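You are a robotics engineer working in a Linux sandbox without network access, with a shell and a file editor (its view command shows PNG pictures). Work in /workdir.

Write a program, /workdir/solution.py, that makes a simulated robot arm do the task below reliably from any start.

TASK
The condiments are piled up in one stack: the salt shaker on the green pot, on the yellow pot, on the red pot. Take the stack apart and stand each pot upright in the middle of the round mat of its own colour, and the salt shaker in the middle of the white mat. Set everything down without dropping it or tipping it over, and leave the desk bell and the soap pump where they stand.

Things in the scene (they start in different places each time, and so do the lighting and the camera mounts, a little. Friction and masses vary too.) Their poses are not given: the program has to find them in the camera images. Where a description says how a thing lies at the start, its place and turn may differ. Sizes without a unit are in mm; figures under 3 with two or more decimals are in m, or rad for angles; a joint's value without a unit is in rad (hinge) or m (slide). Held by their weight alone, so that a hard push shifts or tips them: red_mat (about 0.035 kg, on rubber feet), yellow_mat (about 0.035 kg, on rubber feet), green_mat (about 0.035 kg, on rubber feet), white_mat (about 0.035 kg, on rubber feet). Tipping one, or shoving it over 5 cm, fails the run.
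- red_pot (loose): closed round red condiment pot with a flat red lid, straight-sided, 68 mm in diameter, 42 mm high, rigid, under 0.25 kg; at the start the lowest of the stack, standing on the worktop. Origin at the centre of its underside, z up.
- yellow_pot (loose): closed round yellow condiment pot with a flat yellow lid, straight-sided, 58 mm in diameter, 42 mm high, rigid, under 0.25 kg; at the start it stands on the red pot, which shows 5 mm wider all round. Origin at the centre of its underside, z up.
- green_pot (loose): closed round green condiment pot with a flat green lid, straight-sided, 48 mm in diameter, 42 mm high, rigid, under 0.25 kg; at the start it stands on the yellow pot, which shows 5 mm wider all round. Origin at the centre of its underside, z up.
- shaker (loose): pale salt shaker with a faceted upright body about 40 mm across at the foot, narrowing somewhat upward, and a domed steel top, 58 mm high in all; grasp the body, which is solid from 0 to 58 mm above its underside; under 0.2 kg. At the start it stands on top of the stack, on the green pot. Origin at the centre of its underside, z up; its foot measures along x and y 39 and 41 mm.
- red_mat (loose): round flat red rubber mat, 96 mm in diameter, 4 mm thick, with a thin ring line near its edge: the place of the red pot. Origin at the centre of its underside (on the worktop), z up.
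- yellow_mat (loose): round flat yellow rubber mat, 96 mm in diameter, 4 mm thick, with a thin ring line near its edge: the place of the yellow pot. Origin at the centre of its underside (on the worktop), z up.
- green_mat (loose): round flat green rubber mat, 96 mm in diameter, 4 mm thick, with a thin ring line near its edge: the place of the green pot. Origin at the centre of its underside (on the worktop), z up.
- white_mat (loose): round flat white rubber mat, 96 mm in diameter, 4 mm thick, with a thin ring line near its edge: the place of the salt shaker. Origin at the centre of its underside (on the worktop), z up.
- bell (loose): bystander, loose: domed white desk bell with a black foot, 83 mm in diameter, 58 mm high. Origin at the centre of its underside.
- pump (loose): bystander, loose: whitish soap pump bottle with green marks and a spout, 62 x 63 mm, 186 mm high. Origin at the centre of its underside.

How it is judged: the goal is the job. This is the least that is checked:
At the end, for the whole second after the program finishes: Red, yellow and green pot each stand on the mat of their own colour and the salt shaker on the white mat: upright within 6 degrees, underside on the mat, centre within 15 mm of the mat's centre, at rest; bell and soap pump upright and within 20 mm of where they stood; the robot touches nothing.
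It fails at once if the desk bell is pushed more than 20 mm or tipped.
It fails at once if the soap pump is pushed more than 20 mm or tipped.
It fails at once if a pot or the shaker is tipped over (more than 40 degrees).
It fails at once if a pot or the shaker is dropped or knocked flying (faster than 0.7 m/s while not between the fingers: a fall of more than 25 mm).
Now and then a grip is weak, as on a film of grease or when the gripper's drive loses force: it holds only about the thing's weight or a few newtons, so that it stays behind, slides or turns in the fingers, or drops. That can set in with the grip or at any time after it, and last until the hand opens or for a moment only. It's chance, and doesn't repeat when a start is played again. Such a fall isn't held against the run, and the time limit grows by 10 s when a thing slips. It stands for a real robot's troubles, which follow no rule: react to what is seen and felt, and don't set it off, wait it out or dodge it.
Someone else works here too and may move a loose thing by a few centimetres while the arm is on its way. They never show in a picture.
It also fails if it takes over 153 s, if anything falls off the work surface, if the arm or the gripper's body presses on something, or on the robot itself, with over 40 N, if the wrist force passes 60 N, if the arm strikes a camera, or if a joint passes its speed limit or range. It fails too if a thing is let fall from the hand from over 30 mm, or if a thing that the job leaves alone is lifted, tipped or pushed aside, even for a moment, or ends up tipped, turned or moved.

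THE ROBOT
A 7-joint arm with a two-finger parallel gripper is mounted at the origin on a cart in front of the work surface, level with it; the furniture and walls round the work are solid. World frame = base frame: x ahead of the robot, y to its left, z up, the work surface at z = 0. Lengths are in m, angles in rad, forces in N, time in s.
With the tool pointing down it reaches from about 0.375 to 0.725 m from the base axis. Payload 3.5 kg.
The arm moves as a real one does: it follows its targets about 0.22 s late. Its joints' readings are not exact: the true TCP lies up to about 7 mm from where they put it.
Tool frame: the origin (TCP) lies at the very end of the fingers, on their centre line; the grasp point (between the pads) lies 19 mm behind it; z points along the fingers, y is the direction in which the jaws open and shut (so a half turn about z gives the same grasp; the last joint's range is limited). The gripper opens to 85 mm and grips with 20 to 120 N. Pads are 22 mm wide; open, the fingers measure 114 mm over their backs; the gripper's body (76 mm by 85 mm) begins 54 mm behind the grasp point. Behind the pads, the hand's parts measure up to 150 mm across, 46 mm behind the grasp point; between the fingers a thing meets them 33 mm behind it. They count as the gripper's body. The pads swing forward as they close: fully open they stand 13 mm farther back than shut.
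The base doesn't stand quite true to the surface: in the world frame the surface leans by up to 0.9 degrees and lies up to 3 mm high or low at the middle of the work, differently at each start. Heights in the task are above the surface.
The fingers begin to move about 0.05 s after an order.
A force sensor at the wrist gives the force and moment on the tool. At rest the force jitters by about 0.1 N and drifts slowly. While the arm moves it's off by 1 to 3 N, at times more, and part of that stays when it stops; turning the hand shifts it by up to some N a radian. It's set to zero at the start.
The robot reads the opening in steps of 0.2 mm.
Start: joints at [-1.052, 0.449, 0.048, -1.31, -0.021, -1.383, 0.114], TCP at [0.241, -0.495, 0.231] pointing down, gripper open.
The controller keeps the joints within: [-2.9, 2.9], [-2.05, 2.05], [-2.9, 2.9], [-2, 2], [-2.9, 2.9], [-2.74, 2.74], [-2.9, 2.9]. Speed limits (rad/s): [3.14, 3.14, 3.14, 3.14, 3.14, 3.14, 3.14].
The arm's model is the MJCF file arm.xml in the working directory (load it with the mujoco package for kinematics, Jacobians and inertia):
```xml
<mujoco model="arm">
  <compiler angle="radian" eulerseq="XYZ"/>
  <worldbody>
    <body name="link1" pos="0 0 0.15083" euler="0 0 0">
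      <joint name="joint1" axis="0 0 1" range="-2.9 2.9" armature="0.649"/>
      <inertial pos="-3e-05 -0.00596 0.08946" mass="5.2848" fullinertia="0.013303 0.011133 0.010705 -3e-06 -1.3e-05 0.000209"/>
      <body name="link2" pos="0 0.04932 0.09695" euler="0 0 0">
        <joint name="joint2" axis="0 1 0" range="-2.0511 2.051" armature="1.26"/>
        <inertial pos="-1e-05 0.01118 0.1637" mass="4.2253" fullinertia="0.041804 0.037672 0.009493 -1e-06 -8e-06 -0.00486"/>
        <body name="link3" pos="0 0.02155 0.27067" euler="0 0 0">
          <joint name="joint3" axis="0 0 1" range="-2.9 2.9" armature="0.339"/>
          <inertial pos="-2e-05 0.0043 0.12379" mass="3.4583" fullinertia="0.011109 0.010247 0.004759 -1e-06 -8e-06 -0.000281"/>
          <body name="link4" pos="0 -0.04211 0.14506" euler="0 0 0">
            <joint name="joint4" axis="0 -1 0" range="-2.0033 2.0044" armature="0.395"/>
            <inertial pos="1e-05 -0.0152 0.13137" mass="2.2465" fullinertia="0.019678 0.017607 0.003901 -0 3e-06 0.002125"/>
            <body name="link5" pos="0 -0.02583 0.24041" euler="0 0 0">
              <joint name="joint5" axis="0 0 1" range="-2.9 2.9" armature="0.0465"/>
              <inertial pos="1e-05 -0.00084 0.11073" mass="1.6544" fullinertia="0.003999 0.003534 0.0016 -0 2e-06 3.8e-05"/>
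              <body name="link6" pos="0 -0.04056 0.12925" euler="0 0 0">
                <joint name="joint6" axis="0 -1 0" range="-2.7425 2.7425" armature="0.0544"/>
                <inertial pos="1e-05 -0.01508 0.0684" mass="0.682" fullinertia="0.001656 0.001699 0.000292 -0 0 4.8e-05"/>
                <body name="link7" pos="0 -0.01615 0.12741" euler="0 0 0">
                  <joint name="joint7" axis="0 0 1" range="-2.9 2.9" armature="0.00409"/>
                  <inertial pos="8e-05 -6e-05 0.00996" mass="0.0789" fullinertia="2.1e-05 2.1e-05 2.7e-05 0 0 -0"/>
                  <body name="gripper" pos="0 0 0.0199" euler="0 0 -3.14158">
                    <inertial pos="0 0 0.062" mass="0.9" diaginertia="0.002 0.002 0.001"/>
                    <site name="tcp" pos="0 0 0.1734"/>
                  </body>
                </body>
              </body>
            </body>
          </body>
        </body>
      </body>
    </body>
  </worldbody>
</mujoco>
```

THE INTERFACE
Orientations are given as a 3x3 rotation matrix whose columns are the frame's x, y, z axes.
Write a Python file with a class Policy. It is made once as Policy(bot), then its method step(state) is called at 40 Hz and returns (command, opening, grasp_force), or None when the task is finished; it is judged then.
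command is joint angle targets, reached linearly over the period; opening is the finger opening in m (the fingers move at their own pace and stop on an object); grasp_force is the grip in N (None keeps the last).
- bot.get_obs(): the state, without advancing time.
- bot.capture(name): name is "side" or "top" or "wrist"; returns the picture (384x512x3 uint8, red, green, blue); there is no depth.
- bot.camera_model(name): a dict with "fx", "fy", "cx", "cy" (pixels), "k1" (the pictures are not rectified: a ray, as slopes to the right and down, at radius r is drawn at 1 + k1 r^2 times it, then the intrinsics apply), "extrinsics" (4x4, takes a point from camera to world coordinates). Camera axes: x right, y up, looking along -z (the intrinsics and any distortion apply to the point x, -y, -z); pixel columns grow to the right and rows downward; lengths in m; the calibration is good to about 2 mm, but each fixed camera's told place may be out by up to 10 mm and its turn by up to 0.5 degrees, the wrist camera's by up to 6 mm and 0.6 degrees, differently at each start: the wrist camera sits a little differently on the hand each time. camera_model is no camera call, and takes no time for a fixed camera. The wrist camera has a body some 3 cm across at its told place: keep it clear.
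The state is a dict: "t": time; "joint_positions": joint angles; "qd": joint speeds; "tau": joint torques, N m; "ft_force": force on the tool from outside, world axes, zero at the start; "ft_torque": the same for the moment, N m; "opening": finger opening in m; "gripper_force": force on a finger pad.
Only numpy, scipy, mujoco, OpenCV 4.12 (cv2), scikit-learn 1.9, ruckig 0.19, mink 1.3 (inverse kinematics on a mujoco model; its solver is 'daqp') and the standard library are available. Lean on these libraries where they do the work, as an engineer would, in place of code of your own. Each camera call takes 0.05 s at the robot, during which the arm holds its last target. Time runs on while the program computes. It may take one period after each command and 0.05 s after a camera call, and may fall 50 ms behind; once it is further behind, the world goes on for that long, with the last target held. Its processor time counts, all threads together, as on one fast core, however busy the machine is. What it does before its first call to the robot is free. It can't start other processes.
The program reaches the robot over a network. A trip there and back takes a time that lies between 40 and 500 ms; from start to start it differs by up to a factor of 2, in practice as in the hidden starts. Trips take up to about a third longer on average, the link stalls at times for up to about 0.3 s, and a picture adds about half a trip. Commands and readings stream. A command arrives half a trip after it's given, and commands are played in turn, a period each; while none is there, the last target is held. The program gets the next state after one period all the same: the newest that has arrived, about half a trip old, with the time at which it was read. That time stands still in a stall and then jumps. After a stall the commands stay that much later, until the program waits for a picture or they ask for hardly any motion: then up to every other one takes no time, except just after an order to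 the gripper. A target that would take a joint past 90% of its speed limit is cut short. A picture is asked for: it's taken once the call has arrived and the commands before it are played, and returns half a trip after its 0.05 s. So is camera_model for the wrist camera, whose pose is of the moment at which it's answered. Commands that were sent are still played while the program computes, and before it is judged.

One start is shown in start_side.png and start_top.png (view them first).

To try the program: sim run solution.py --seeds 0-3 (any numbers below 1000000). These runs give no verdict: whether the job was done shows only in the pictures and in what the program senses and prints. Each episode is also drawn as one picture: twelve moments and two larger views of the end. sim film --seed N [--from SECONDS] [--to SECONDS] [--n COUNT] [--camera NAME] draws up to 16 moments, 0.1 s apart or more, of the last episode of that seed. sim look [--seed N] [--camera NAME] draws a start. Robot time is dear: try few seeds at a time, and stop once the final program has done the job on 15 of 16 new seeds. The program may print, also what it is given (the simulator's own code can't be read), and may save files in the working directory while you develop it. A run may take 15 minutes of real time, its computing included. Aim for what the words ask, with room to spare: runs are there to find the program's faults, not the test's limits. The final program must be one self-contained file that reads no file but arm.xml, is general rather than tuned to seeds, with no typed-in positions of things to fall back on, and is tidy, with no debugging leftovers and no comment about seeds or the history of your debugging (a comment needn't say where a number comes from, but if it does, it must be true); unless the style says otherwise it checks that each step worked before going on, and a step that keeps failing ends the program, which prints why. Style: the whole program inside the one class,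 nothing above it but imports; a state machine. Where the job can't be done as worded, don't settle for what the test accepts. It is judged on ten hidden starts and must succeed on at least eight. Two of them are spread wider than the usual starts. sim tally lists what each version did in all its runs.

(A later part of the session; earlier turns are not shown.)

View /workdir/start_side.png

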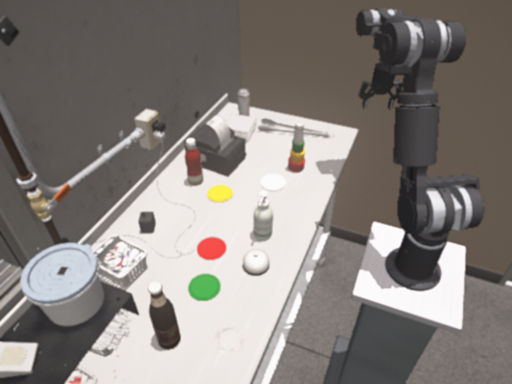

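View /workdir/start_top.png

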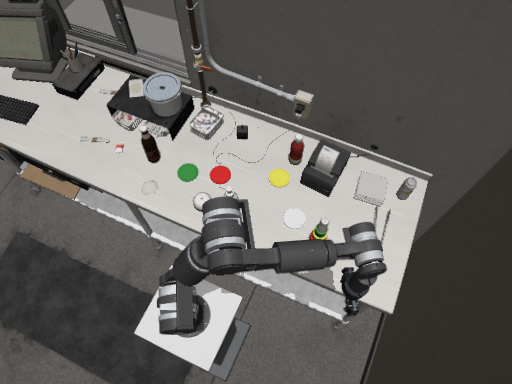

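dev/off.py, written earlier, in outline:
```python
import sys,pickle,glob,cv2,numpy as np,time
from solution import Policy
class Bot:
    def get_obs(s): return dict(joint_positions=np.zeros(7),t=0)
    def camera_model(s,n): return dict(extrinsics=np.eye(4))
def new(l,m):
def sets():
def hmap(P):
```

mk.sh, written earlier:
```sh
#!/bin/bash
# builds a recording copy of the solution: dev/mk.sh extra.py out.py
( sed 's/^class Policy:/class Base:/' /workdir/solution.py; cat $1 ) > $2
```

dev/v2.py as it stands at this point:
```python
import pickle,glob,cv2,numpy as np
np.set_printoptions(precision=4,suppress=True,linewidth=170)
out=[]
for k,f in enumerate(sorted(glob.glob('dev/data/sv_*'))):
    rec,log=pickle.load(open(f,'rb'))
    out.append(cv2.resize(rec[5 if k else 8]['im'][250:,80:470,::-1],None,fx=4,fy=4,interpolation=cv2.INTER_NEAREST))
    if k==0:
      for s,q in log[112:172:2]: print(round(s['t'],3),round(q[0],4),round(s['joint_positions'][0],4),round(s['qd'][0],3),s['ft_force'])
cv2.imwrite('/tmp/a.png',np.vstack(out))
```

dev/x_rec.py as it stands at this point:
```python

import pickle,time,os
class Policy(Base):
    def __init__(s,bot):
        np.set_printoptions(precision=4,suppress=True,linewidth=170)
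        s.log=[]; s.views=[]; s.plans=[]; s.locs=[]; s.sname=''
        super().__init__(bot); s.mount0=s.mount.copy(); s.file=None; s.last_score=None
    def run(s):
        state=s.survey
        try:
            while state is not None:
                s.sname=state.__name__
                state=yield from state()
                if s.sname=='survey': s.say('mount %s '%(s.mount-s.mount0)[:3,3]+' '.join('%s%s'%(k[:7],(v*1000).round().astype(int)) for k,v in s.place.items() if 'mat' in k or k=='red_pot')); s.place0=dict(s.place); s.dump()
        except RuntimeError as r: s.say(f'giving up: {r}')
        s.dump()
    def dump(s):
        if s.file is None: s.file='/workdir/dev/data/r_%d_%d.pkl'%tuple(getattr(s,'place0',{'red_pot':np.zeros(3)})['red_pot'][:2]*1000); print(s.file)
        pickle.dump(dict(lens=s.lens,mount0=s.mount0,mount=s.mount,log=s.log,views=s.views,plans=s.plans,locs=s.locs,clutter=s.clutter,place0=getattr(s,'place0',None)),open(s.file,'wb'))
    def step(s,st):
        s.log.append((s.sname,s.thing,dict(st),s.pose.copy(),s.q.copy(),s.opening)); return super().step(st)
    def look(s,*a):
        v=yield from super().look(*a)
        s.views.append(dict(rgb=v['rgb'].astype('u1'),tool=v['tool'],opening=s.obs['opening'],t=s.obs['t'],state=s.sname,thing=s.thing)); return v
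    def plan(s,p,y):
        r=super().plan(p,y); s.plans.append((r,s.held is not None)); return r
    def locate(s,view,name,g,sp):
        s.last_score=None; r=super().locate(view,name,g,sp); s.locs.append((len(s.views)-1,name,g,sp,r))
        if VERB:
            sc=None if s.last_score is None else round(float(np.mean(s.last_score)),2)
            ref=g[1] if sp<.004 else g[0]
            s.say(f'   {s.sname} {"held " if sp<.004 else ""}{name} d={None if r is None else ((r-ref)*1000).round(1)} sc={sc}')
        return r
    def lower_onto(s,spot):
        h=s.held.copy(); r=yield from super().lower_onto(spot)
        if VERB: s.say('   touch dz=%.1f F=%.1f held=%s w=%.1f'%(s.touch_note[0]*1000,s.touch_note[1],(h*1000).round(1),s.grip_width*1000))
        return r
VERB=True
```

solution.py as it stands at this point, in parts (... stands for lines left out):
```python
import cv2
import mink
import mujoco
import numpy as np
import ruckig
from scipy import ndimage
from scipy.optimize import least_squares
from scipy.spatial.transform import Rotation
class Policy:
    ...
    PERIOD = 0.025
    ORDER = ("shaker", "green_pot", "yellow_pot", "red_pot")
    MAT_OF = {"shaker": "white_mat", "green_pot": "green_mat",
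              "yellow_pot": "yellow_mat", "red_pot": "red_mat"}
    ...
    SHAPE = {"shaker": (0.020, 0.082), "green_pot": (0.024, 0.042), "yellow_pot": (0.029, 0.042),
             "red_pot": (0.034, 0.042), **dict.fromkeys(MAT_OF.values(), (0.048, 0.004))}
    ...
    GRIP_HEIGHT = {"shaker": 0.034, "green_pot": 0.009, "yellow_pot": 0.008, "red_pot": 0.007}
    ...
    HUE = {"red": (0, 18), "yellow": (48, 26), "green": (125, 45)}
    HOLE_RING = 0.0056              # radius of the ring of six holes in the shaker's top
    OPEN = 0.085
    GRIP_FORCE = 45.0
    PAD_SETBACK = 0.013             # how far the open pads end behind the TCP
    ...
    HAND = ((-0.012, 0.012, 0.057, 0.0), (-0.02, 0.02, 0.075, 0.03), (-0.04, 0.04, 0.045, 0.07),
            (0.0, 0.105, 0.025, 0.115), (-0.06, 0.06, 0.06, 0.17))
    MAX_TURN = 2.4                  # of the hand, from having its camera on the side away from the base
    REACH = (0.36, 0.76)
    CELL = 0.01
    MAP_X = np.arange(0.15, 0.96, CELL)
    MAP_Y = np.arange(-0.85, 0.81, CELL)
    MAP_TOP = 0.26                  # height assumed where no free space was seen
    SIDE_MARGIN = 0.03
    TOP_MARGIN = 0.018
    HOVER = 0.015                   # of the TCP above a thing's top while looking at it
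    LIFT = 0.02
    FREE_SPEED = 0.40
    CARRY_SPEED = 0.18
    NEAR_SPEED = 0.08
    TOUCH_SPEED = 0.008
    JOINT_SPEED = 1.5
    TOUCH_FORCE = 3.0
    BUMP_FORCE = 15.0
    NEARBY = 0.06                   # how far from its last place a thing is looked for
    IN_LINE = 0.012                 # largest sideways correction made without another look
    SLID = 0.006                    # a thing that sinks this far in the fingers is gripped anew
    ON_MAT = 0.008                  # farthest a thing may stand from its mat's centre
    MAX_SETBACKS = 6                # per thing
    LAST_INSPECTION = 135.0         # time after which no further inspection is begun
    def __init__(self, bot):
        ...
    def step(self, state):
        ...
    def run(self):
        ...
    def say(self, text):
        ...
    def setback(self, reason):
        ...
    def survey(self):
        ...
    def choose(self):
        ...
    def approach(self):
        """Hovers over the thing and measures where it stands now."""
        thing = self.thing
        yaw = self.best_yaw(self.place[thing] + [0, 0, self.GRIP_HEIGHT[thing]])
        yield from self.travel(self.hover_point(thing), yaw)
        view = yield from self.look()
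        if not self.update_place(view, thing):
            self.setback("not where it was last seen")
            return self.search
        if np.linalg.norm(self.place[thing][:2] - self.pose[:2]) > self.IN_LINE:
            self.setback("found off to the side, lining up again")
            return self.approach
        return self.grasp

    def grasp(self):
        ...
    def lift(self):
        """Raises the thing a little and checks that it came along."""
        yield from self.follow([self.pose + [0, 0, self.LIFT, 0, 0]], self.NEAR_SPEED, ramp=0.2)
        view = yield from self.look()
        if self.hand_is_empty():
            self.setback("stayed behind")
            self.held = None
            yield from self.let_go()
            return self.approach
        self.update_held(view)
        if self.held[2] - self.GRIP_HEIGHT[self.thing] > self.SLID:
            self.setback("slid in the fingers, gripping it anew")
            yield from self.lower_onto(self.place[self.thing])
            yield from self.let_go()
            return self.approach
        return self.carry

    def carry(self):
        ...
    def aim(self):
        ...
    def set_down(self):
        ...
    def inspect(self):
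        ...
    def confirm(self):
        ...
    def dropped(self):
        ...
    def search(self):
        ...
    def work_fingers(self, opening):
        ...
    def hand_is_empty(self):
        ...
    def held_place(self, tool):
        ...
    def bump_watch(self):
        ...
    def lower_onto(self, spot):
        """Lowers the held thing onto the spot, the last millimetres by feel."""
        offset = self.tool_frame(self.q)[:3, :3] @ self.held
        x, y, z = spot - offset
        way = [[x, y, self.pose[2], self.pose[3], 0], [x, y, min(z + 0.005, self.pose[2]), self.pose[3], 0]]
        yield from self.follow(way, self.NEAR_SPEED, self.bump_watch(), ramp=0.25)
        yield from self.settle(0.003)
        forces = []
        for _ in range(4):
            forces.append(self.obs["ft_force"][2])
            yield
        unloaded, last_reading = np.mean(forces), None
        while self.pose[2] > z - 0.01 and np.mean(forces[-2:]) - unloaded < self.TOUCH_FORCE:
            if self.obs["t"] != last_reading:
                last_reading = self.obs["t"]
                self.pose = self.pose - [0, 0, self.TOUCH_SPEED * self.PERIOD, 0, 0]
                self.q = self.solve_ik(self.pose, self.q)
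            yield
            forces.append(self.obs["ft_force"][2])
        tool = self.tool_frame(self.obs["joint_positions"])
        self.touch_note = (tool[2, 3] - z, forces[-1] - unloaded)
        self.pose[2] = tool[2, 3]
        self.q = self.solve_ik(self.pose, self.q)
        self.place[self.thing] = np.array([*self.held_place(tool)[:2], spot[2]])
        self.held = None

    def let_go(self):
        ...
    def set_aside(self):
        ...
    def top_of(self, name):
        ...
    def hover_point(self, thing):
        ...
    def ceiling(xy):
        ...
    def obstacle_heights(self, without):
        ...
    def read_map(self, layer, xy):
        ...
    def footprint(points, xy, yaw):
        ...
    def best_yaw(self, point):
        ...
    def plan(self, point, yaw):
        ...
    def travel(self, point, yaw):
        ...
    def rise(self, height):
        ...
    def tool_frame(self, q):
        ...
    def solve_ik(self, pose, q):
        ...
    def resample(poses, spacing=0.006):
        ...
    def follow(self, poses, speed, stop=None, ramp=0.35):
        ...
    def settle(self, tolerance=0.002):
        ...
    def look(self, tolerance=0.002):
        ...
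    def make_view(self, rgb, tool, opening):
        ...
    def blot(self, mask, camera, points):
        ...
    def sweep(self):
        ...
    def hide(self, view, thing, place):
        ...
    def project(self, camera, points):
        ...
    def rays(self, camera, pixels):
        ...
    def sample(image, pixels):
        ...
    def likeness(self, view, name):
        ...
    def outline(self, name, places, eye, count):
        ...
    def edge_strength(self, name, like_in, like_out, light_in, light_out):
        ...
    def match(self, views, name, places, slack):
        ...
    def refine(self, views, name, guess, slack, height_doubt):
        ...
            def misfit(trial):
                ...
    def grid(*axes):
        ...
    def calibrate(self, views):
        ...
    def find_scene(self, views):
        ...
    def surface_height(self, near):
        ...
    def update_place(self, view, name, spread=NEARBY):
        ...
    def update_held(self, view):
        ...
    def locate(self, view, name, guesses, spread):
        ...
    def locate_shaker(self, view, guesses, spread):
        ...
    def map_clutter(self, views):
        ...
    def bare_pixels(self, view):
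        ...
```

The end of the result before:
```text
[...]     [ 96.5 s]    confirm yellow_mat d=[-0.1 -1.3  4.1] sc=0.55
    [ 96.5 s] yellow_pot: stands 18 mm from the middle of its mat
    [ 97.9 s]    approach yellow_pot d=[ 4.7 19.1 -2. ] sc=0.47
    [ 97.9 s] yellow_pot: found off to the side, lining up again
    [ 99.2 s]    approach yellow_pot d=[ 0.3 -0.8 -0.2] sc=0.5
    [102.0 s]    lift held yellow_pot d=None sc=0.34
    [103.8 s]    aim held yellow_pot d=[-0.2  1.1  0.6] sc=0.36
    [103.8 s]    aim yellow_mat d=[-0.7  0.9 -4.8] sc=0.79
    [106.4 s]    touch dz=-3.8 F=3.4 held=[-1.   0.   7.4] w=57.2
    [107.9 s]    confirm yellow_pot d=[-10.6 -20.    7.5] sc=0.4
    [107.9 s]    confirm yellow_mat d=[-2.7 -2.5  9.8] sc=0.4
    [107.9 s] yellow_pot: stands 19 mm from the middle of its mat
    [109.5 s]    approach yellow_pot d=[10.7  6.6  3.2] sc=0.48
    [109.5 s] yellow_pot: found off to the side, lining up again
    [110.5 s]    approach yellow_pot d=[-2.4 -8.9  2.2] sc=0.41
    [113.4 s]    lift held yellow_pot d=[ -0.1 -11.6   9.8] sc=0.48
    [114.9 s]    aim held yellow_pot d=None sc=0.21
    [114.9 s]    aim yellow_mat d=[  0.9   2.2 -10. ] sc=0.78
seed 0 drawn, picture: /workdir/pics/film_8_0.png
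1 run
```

```bash
cd /workdir; cat > dev/show.py <<'E'
from off import *
def load(f):
    D=pickle.load(open(f,'rb')); P=new(D['lens'],D['mount']); return D,P
def mk(P,v): return P.make_view(v['rgb'].astype('f'),v['tool'],v['opening'])
def draw(P,im,v,name,r,col=(255,0,255)):
    cam=v['tool']@P.mount
    if r is None: return
    if name=='shaker': a=np.linspace(0,6.28,20); pts=np.vstack([r+np.c_[.009*np.cos(a),.009*np.sin(a),.082+0*a],r+np.c_[.02*np.cos(a),.02*np.sin(a),0*a]])
    else: pts=P.outline(name,r[None],cam[:3,3],48)[0][0]
    for q in P.project(cam,pts): cv2.circle(im,tuple(q.round().astype(int)),1,col,-1)
def tile(ims,n=4):
    ims=list(ims)+[np.zeros_like(ims[0])]*(-len(ims)%n); return np.vstack([np.hstack(ims[i:i+n]) for i in range(0,len(ims),n)])
if __name__=='__main__':
    D,P=load(sys.argv[1]); t0,t1=float(sys.argv[2]),float(sys.argv[3]); ims=[]
    for i,v in enumerate(D['views']):
        if not t0<=v['t']<=t1: continue
        im=v['rgb'][...,::-1].copy()
        for k,n,g,sp,r in D['locs']:
            if k==i: draw(P,im,v,n,r)
        cv2.putText(im,'%d %.1f %s'%(i,v['t'],v['state']),(5,15),0,.5,(255,255,255)); ims.append(im)
    cv2.imwrite('/tmp/a.png',tile(ims[:20]))
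E
python dev/show.py dev/data/r_636_254.pkl 0 200; ls -la dev/data
```

View /workdir/pics/film_8_0.png

```text
total 91492
drwxr-xr-x 2 agent agent     4096 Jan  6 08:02 .
drwxr-xr-x 3 agent agent     4096 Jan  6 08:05 ..
-rw-r--r-- 1 agent agent 23595699 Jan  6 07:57 p2_540_150.pkl
-rw-r--r-- 1 agent agent 23595699 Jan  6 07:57 p2_540_40.pkl
-rw-r--r-- 1 agent agent 23595699 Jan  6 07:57 p2_630_250.pkl
-rw-r--r-- 1 agent agent  5665123 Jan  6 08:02 r_636_254.pkl
-rw-r--r-- 1 agent agent  8605783 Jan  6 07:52 sv_1799221934.pkl
-rw-r--r-- 1 agent agent  8605783 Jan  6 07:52 sv_1799221936.pkl
```

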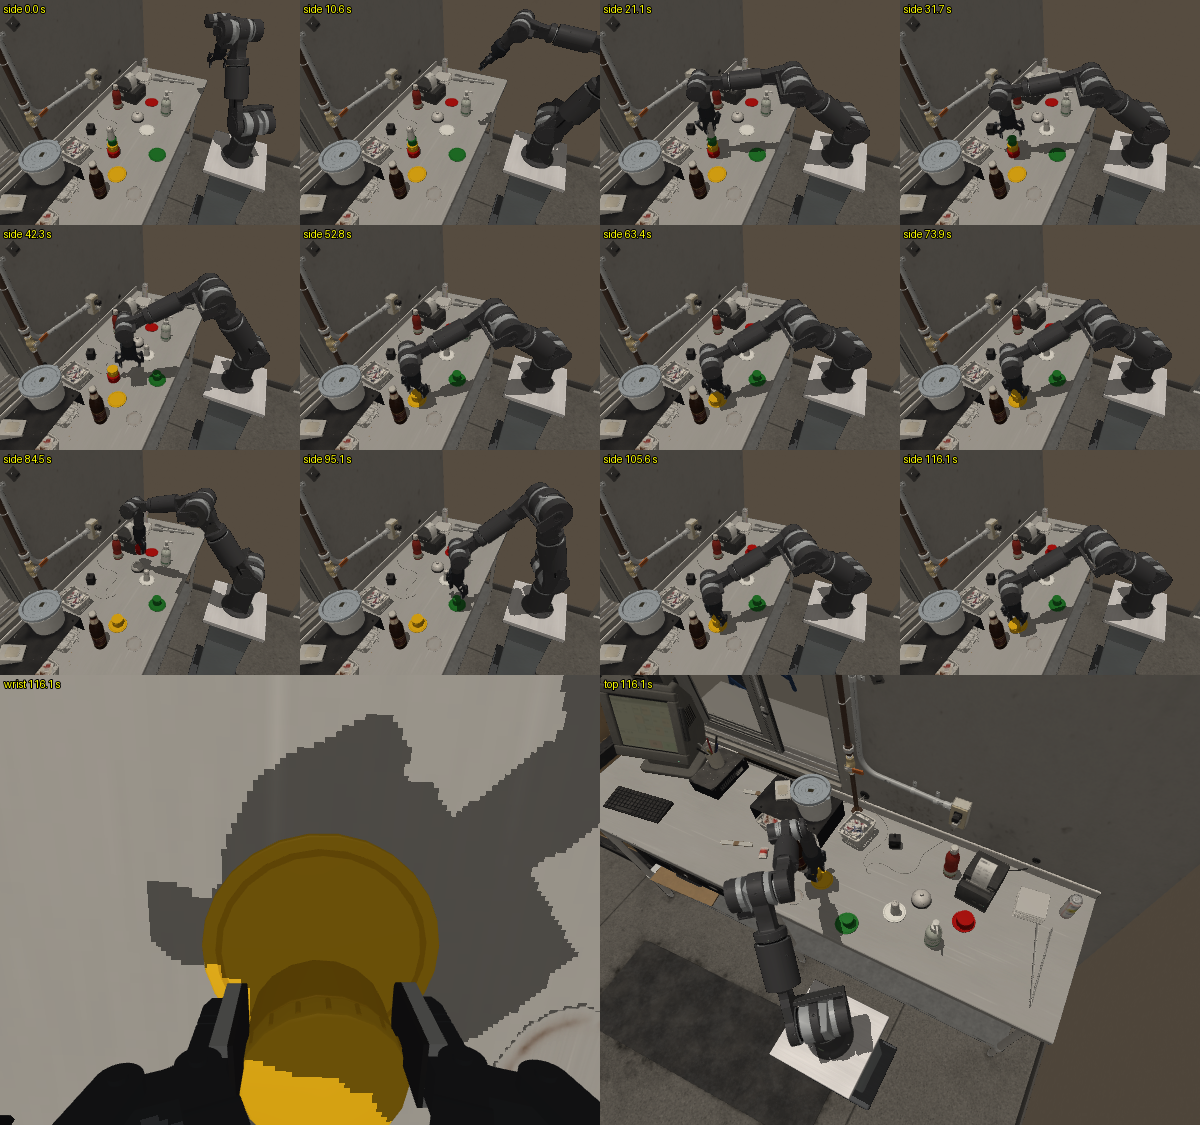

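```bash
cd /workdir; python - <<'E'
s=open('solution.py').read()
s=s.replace('''        view = yield from self.look()
        if not self.update_place(view, thing):
            self.setback("not seen on its mat")''','''        view = yield from self.look()
        if not (self.update_place(view, thing, 0.006) or self.update_place(view, thing)):
            self.setback("not seen on its mat")''')
s=s.replace("z - 0.01 and","z - 0.012 and")
open('solution.py','w').write(s)
s=open('dev/x_rec.py').read()
a=s.index('    def dump(s):'); b=s.index('    def step(s,st)')
s=s[:a]+'''    def dump(s):
        if s.file is None:
            s.file='/workdir/dev/data/r_%d_%d.pkl'%tuple(getattr(s,'place0',{'red_pot':np.zeros(3)})['red_pot'][:2]*1000); print(s.file); s.n={k:0 for k in('log','views','plans','locs')}
            pickle.dump(dict(lens=s.lens,mount0=s.mount0,mount=s.mount,clutter=s.clutter,place0=getattr(s,'place0',None)),open(s.file,'wb'))
        with open(s.file,'ab') as f: pickle.dump({k:getattr(s,k)[n:] for k,n in s.n.items()},f)
        s.n={k:len(getattr(s,k)) for k in s.n}
'''+s[b:]
s=s.replace("s.place0=dict(s.place); s.dump()","s.place0=dict(s.place)\n                s.dump()")
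open('dev/x_rec.py','w').write(s)
s=open('dev/show.py').read()
s=s.replace("D=pickle.load(open(f,'rb')); P","""h=open(f,'rb'); D=pickle.load(h)
    while h.peek(1):
        for k,v in pickle.load(h).items(): D.setdefault(k,[]).extend(v)
    P""")
open('dev/show.py','w').write(s)
E
rm dev/data/r_*; dev/mk.sh dev/x_rec.py dev/t.py; sim run dev/t.py --seeds 0-2
```

```text
seed 0: ran (76.6 s, 2.94 s of it while the program computed)
  peaks (forces smoothed over 0.04 s; joint_speed as a share of its limit): {'wrist_N': 13.89, 'joint_speed': 0.48}
  printed:
    [ 11.7 s] mount [ 0.0045 -0.0024  0.001 ] white_m[540  10  -1] green_m[410 162  -2] yellow_[549 363   3] red_mat[ 626 -264   -3] red_pot[636 254   1]
    /workdir/dev/data/r_636_254.pkl
    [ 17.8 s]    approach green_pot d=[-8.  -6.8 -4.8] sc=0.54
    [ 17.8 s]    approach shaker d=[ 1.1 -0.4  0. ] sc=1.03
    [ 21.1 s]    lift held shaker d=None sc=None
    [ 23.8 s]    aim held shaker d=None sc=None
    [ 23.8 s]    aim white_mat d=[ 0.1 -2.   0.8] sc=0.55
    [ 26.9 s]    touch dz=-4.6 F=5.0 held=[ 0.  0. 34.] w=33.4
    [ 28.9 s]    confirm shaker d=[ 1.7 -2.5  0. ] sc=1.0
    [ 28.9 s]    confirm white_mat d=[ 0.4 -0.2  0.9] sc=0.74
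    [ 28.9 s] shaker: on its mat, 2.7 mm from the middle
    [ 30.8 s]    approach green_pot d=[-1.5  2.5 -1.1] sc=0.74
    [ 33.6 s]    lift held green_pot d=[-2.4  1.8 -3.6] sc=0.54
    [ 36.1 s]    aim held green_pot d=[-2.7  0.9 -3.3] sc=0.38
    [ 36.1 s]    aim green_mat d=[-0.3 -0.5  3.1] sc=0.78
    [ 39.4 s]    touch dz=-9.8 F=6.3 held=[-2.7  0.  12.3] w=47.1
    [ 41.0 s]    confirm green_pot d=[ 3.8 -2.9 -0.7] sc=0.42
    [ 41.0 s]    confirm green_mat d=[0.3 0.1 0.7] sc=0.83
    [ 41.0 s] green_pot: on its mat, 4.6 mm from the middle
    [ 42.9 s]    approach yellow_pot d=[ 1.8 -0.2  2.5] sc=0.73
    [ 45.7 s]    lift held yellow_pot d=[-1.1  0.2  1.4] sc=0.59
    [ 48.7 s]    aim held yellow_pot d=[-0.5  1.2  0.6] sc=0.36
    [ 48.7 s]    aim yellow_mat d=[-0.2 -5.4 -0. ] sc=0.8
    [ 51.5 s]    touch dz=-2.9 F=4.2 held=[-1.2  0.   7.4] w=57.0
    [ 53.1 s]    confirm yellow_pot d=[ 0.5 -0.9 -4.1] sc=0.46
    [ 53.1 s]    confirm yellow_mat d=[ 0.  -0.1  1.1] sc=0.81
    [ 53.1 s] yellow_pot: on its mat, 0.9 mm from the middle
    [ 55.2 s]    approach red_pot d=[1.1 1.6 0.7] sc=0.72
    [ 57.9 s]    lift held red_pot d=[-1.   0.5  1.5] sc=0.6
    [ 63.5 s]    aim held red_pot d=[ 1.3  1.  -0.7] sc=0.37
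    [ 63.5 s]    aim red_mat d=[-5.5 -2.5  0.2] sc=0.79
    [ 66.3 s]    touch dz=-3.2 F=3.7 held=[-1.5  0.   7.7] w=67.0
    [ 67.9 s]    confirm red_pot d=[-0.9 -0.8 -2.9] sc=0.48
    [ 67.9 s]    confirm red_mat d=[-0.   0.1  0.5] sc=0.78
    [ 67.9 s] red_pot: on its mat, 1.2 mm from the middle
    [ 70.7 s]    confirm shaker d=[0.3 0.5 0. ] sc=0.99
    [ 70.7 s]    confirm white_mat d=[ 0.   0.8 -0.1] sc=0.73
    [ 70.7 s] shaker: on its mat, 3.1 mm from the middle
    [ 72.3 s]    confirm green_pot d=[ 1.2 -0.8  5. ] sc=0.42
    [ 72.3 s]    confirm green_mat d=[-0.   0.5 -0.4] sc=0.83
    [ 72.3 s] green_pot: on its mat, 6.4 mm from the middle
    [ 74.3 s]    confirm yellow_pot d=[ 0.2 -0.2 -0.8] sc=0.45
    [ 74.3 s]    confirm yellow_mat d=[ 0.3 -0.  -0.4] sc=0.81
    [ 74.3 s] yellow_pot: on its mat, 1.0 mm from the middle
    [ 75.2 s] done: everything was seen standing on its mat
seed 1: stopped at 59.53 s: the force at the wrist passed 60 N (59.53 s, 2.58 s of it while the program computed)
  peaks (forces smoothed over 0.04 s; joint_speed as a share of its limit): {'wrist_N': 61.36, 'joint_speed': 0.4}
  printed:
    [ 11.6 s] mount [ 0.0039  0.0036 -0.0001] white_m[ 478 -114   -3] green_m[ 440 -295   -2] yellow_[588 162  -3] red_mat[710 -98  -5] red_pot[534  38  -3]
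    /workdir/dev/data/r_534_38.pkl
    [ 16.9 s]    approach green_pot d=[-0.8 -0.3 -4.3] sc=0.55
    [ 16.9 s]    approach shaker d=[ 1.7 -1.6  0. ] sc=1.03
    [ 20.1 s]    lift held shaker d=None sc=None
    [ 22.2 s]    aim held shaker d=None sc=None
    [ 22.2 s]    aim white_mat d=[-1.4  1.6  0.6] sc=0.82
    [ 25.0 s]    touch dz=-4.0 F=5.8 held=[ 0.  0. 34.] w=33.1
    [ 26.8 s]    confirm shaker d=[ 1.8 -1.2  0. ] sc=0.99
    [ 26.8 s]    confirm white_mat d=[0.3 0.2 0.1] sc=0.82
    [ 26.8 s] shaker: on its mat, 2.1 mm from the middle
    [ 28.4 s]    approach green_pot d=[-0.3  1.3  1.9] sc=0.7
    [ 31.2 s]    lift held green_pot d=[ -5.    4.9 -10.4] sc=0.74
    [ 31.2 s] green_pot: slid in the fingers, gripping it anew
    [ 34.1 s]    touch dz=-9.7 F=-0.0 held=[-7.   0.  19.4] w=47.1
    [ 36.1 s]    approach green_pot d=[ 3.4 -3.6 -3.8] sc=0.82
    [ 39.0 s]    lift held green_pot d=[-3.6  3.4 -6.8] sc=0.74
    [ 39.0 s] green_pot: slid in the fingers, gripping it anew
    [ 41.7 s]    touch dz=-6.5 F=5.4 held=[-4.9  0.  15.8] w=47.1
    [ 44.1 s]    approach green_pot d=[ 3.  -4.3 -0. ] sc=0.79
    [ 47.3 s]    lift held green_pot d=[-4.2  2.  -7.2] sc=0.72
    [ 47.3 s] green_pot: slid in the fingers, gripping it anew
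    [ 50.0 s]    touch dz=-7.0 F=4.3 held=[-4.6  0.  16.2] w=47.1
    [ 52.1 s]    approach green_pot d=[ 7.2 -4.   4.2] sc=0.68
    [ 55.0 s]    lift held green_pot d=[-3.9  1.3 -2.5] sc=0.68
    [ 58.2 s]    aim held green_pot d=[ 9.1 -6.  19. ] sc=0.51
    [ 58.2 s]    aim green_mat d=[-0.3  2.1  1.1] sc=0.78
seed 2: ran (89.2 s, 3.49 s of it while the program computed)
  peaks (forces smoothed over 0.04 s; joint_speed as a share of its limit): {'wrist_N': 15.0, 'joint_speed': 0.49}; upsets: ['red_mat was moved 19 mm at 31.8 s']
  printed:
    [ 11.9 s] mount [ 0.0063 -0.0013 -0.0014] white_m[643  23  -5] green_m[ 433 -459   -8] yellow_[426 123  -6] red_mat[505 308  -1] red_pot[534 146  -5]
    /workdir/dev/data/r_534_146.pkl
    [ 17.9 s]    approach green_pot d=[-3.1  4.7 -4.4] sc=0.65
    [ 17.9 s]    approach shaker d=[-1.2  0.1  0. ] sc=1.03
    [ 21.3 s]    lift held shaker d=None sc=None
    [ 23.5 s]    aim held shaker d=None sc=None
    [ 23.5 s]    aim white_mat d=[-3.2  3.3  1.6] sc=0.82
    [ 26.9 s]    touch dz=-6.2 F=4.0 held=[ 0.  0. 34.] w=33.1
    [ 28.9 s]    confirm shaker d=[ 3.5 -1.3  0. ] sc=0.99
    [ 28.9 s]    confirm white_mat d=[ 0.1 -0.8  0.3] sc=0.75
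    [ 28.9 s] shaker: on its mat, 3.3 mm from the middle
    [ 31.1 s]    approach green_pot d=[ 3.2 -2.3  1.1] sc=0.83
    [ 34.1 s]    lift held green_pot d=[-0.3 -3.1 -5.8] sc=0.7
    [ 39.2 s]    aim held green_pot d=[-1.8 -0.1 -2.8] sc=0.61
    [ 39.2 s]    aim green_mat d=[-0.1  6.4 -0.1] sc=0.78
    [ 42.4 s]    touch dz=-8.3 F=3.6 held=[-1.6  0.  11.8] w=47.1
    [ 44.2 s]    confirm green_pot d=[ 2.9 -2.2 -2.2] sc=0.59
    [ 44.2 s]    confirm green_mat d=[-0.3 -0.3  0.5] sc=0.83
    [ 44.2 s] green_pot: on its mat, 3.7 mm from the middle
    [ 47.1 s]    approach yellow_pot d=[-1.2  4.6  3.8] sc=0.86
    [ 49.9 s]    lift held yellow_pot d=[-0.6 -4.8 -7.7] sc=0.75
    [ 49.9 s] yellow_pot: slid in the fingers, gripping it anew
    [ 52.6 s]    touch dz=-7.2 F=5.1 held=[-4.8  0.  15.7] w=57.0
    [ 54.6 s]    approach yellow_pot d=[ 1.1  2.8 -1.6] sc=0.89
    [ 57.6 s]    lift held yellow_pot d=[-0.5 -2.3 -4.7] sc=0.82
    [ 59.9 s]    aim held yellow_pot d=[-2.3 -0.2 -4.5] sc=0.74
    [ 59.9 s]    aim yellow_mat d=[-2.2  3.1  4.7] sc=0.78
    [ 63.0 s]    touch dz=-8.2 F=7.2 held=[-2.3  0.  12.5] w=57.0
    [ 64.6 s]    confirm yellow_pot d=[ 4.6 -1.5 -1.8] sc=0.78
    [ 64.6 s]    confirm yellow_mat d=[ 0.2 -0.4  0.4] sc=0.81
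    [ 64.6 s] yellow_pot: on its mat, 4.6 mm from the middle
    [ 66.8 s]    approach red_pot d=[ 1.4 -1.8 -1.3] sc=0.89
    [ 69.5 s]    lift held red_pot d=[-0.5 -1.6 -4.8] sc=0.8
    [ 73.7 s]    aim held red_pot d=[-0.1  1.4 -4.5] sc=0.67
    [ 73.7 s]    aim red_mat d=[11.1 -9.3  1.2] sc=0.76
    [ 73.7 s] red_pot: its mat lies off to the side, lining up again
    [ 75.5 s]    aim held red_pot d=[-0.3  1.2 -3.8] sc=0.68
    [ 75.5 s]    aim red_mat d=[-0.  -0.5 -0. ] sc=0.79
    [ 78.4 s]    touch dz=-6.2 F=3.5 held=[-1.1  0.  10.8] w=67.0
    [ 79.9 s]    confirm red_pot d=[-0.8 -1.9 -3.3] sc=0.82
    [ 79.9 s]    confirm red_mat d=[-0.   0.3  0.2] sc=0.79
    [ 79.9 s] red_pot: on its mat, 2.5 mm from the middle
    [ 82.1 s]    confirm yellow_pot d=[-1.6  0.6 -3. ] sc=0.69
    [ 82.1 s]    confirm yellow_mat d=[-0.6 -1.6 -0. ] sc=0.82
    [ 82.1 s] yellow_pot: on its mat, 3.6 mm from the middle
    [ 84.2 s]    confirm shaker d=[-0.2 -1.5  0. ] sc=1.0
    [ 84.2 s]    confirm white_mat d=[-0.6 -1.3 -0.5] sc=0.82
    [ 84.2 s] shaker: on its mat, 3.8 mm from the middle
    [ 87.1 s]    confirm green_pot d=[ 0.2 -0.8  4.4] sc=0.62
    [ 87.1 s]    confirm green_mat d=[-1.  -1.2  0.1] sc=0.83
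    [ 87.1 s] green_pot: on its mat, 4.6 mm from the middle
    [ 87.8 s] done: everything was seen standing on its mat
seed 0 drawn, picture: /workdir/pics/film_11_0.png
seed 1 drawn, picture: /workdir/pics/film_11_1.png
seed 2 drawn, picture: /workdir/pics/film_11_2.png
3 run
```

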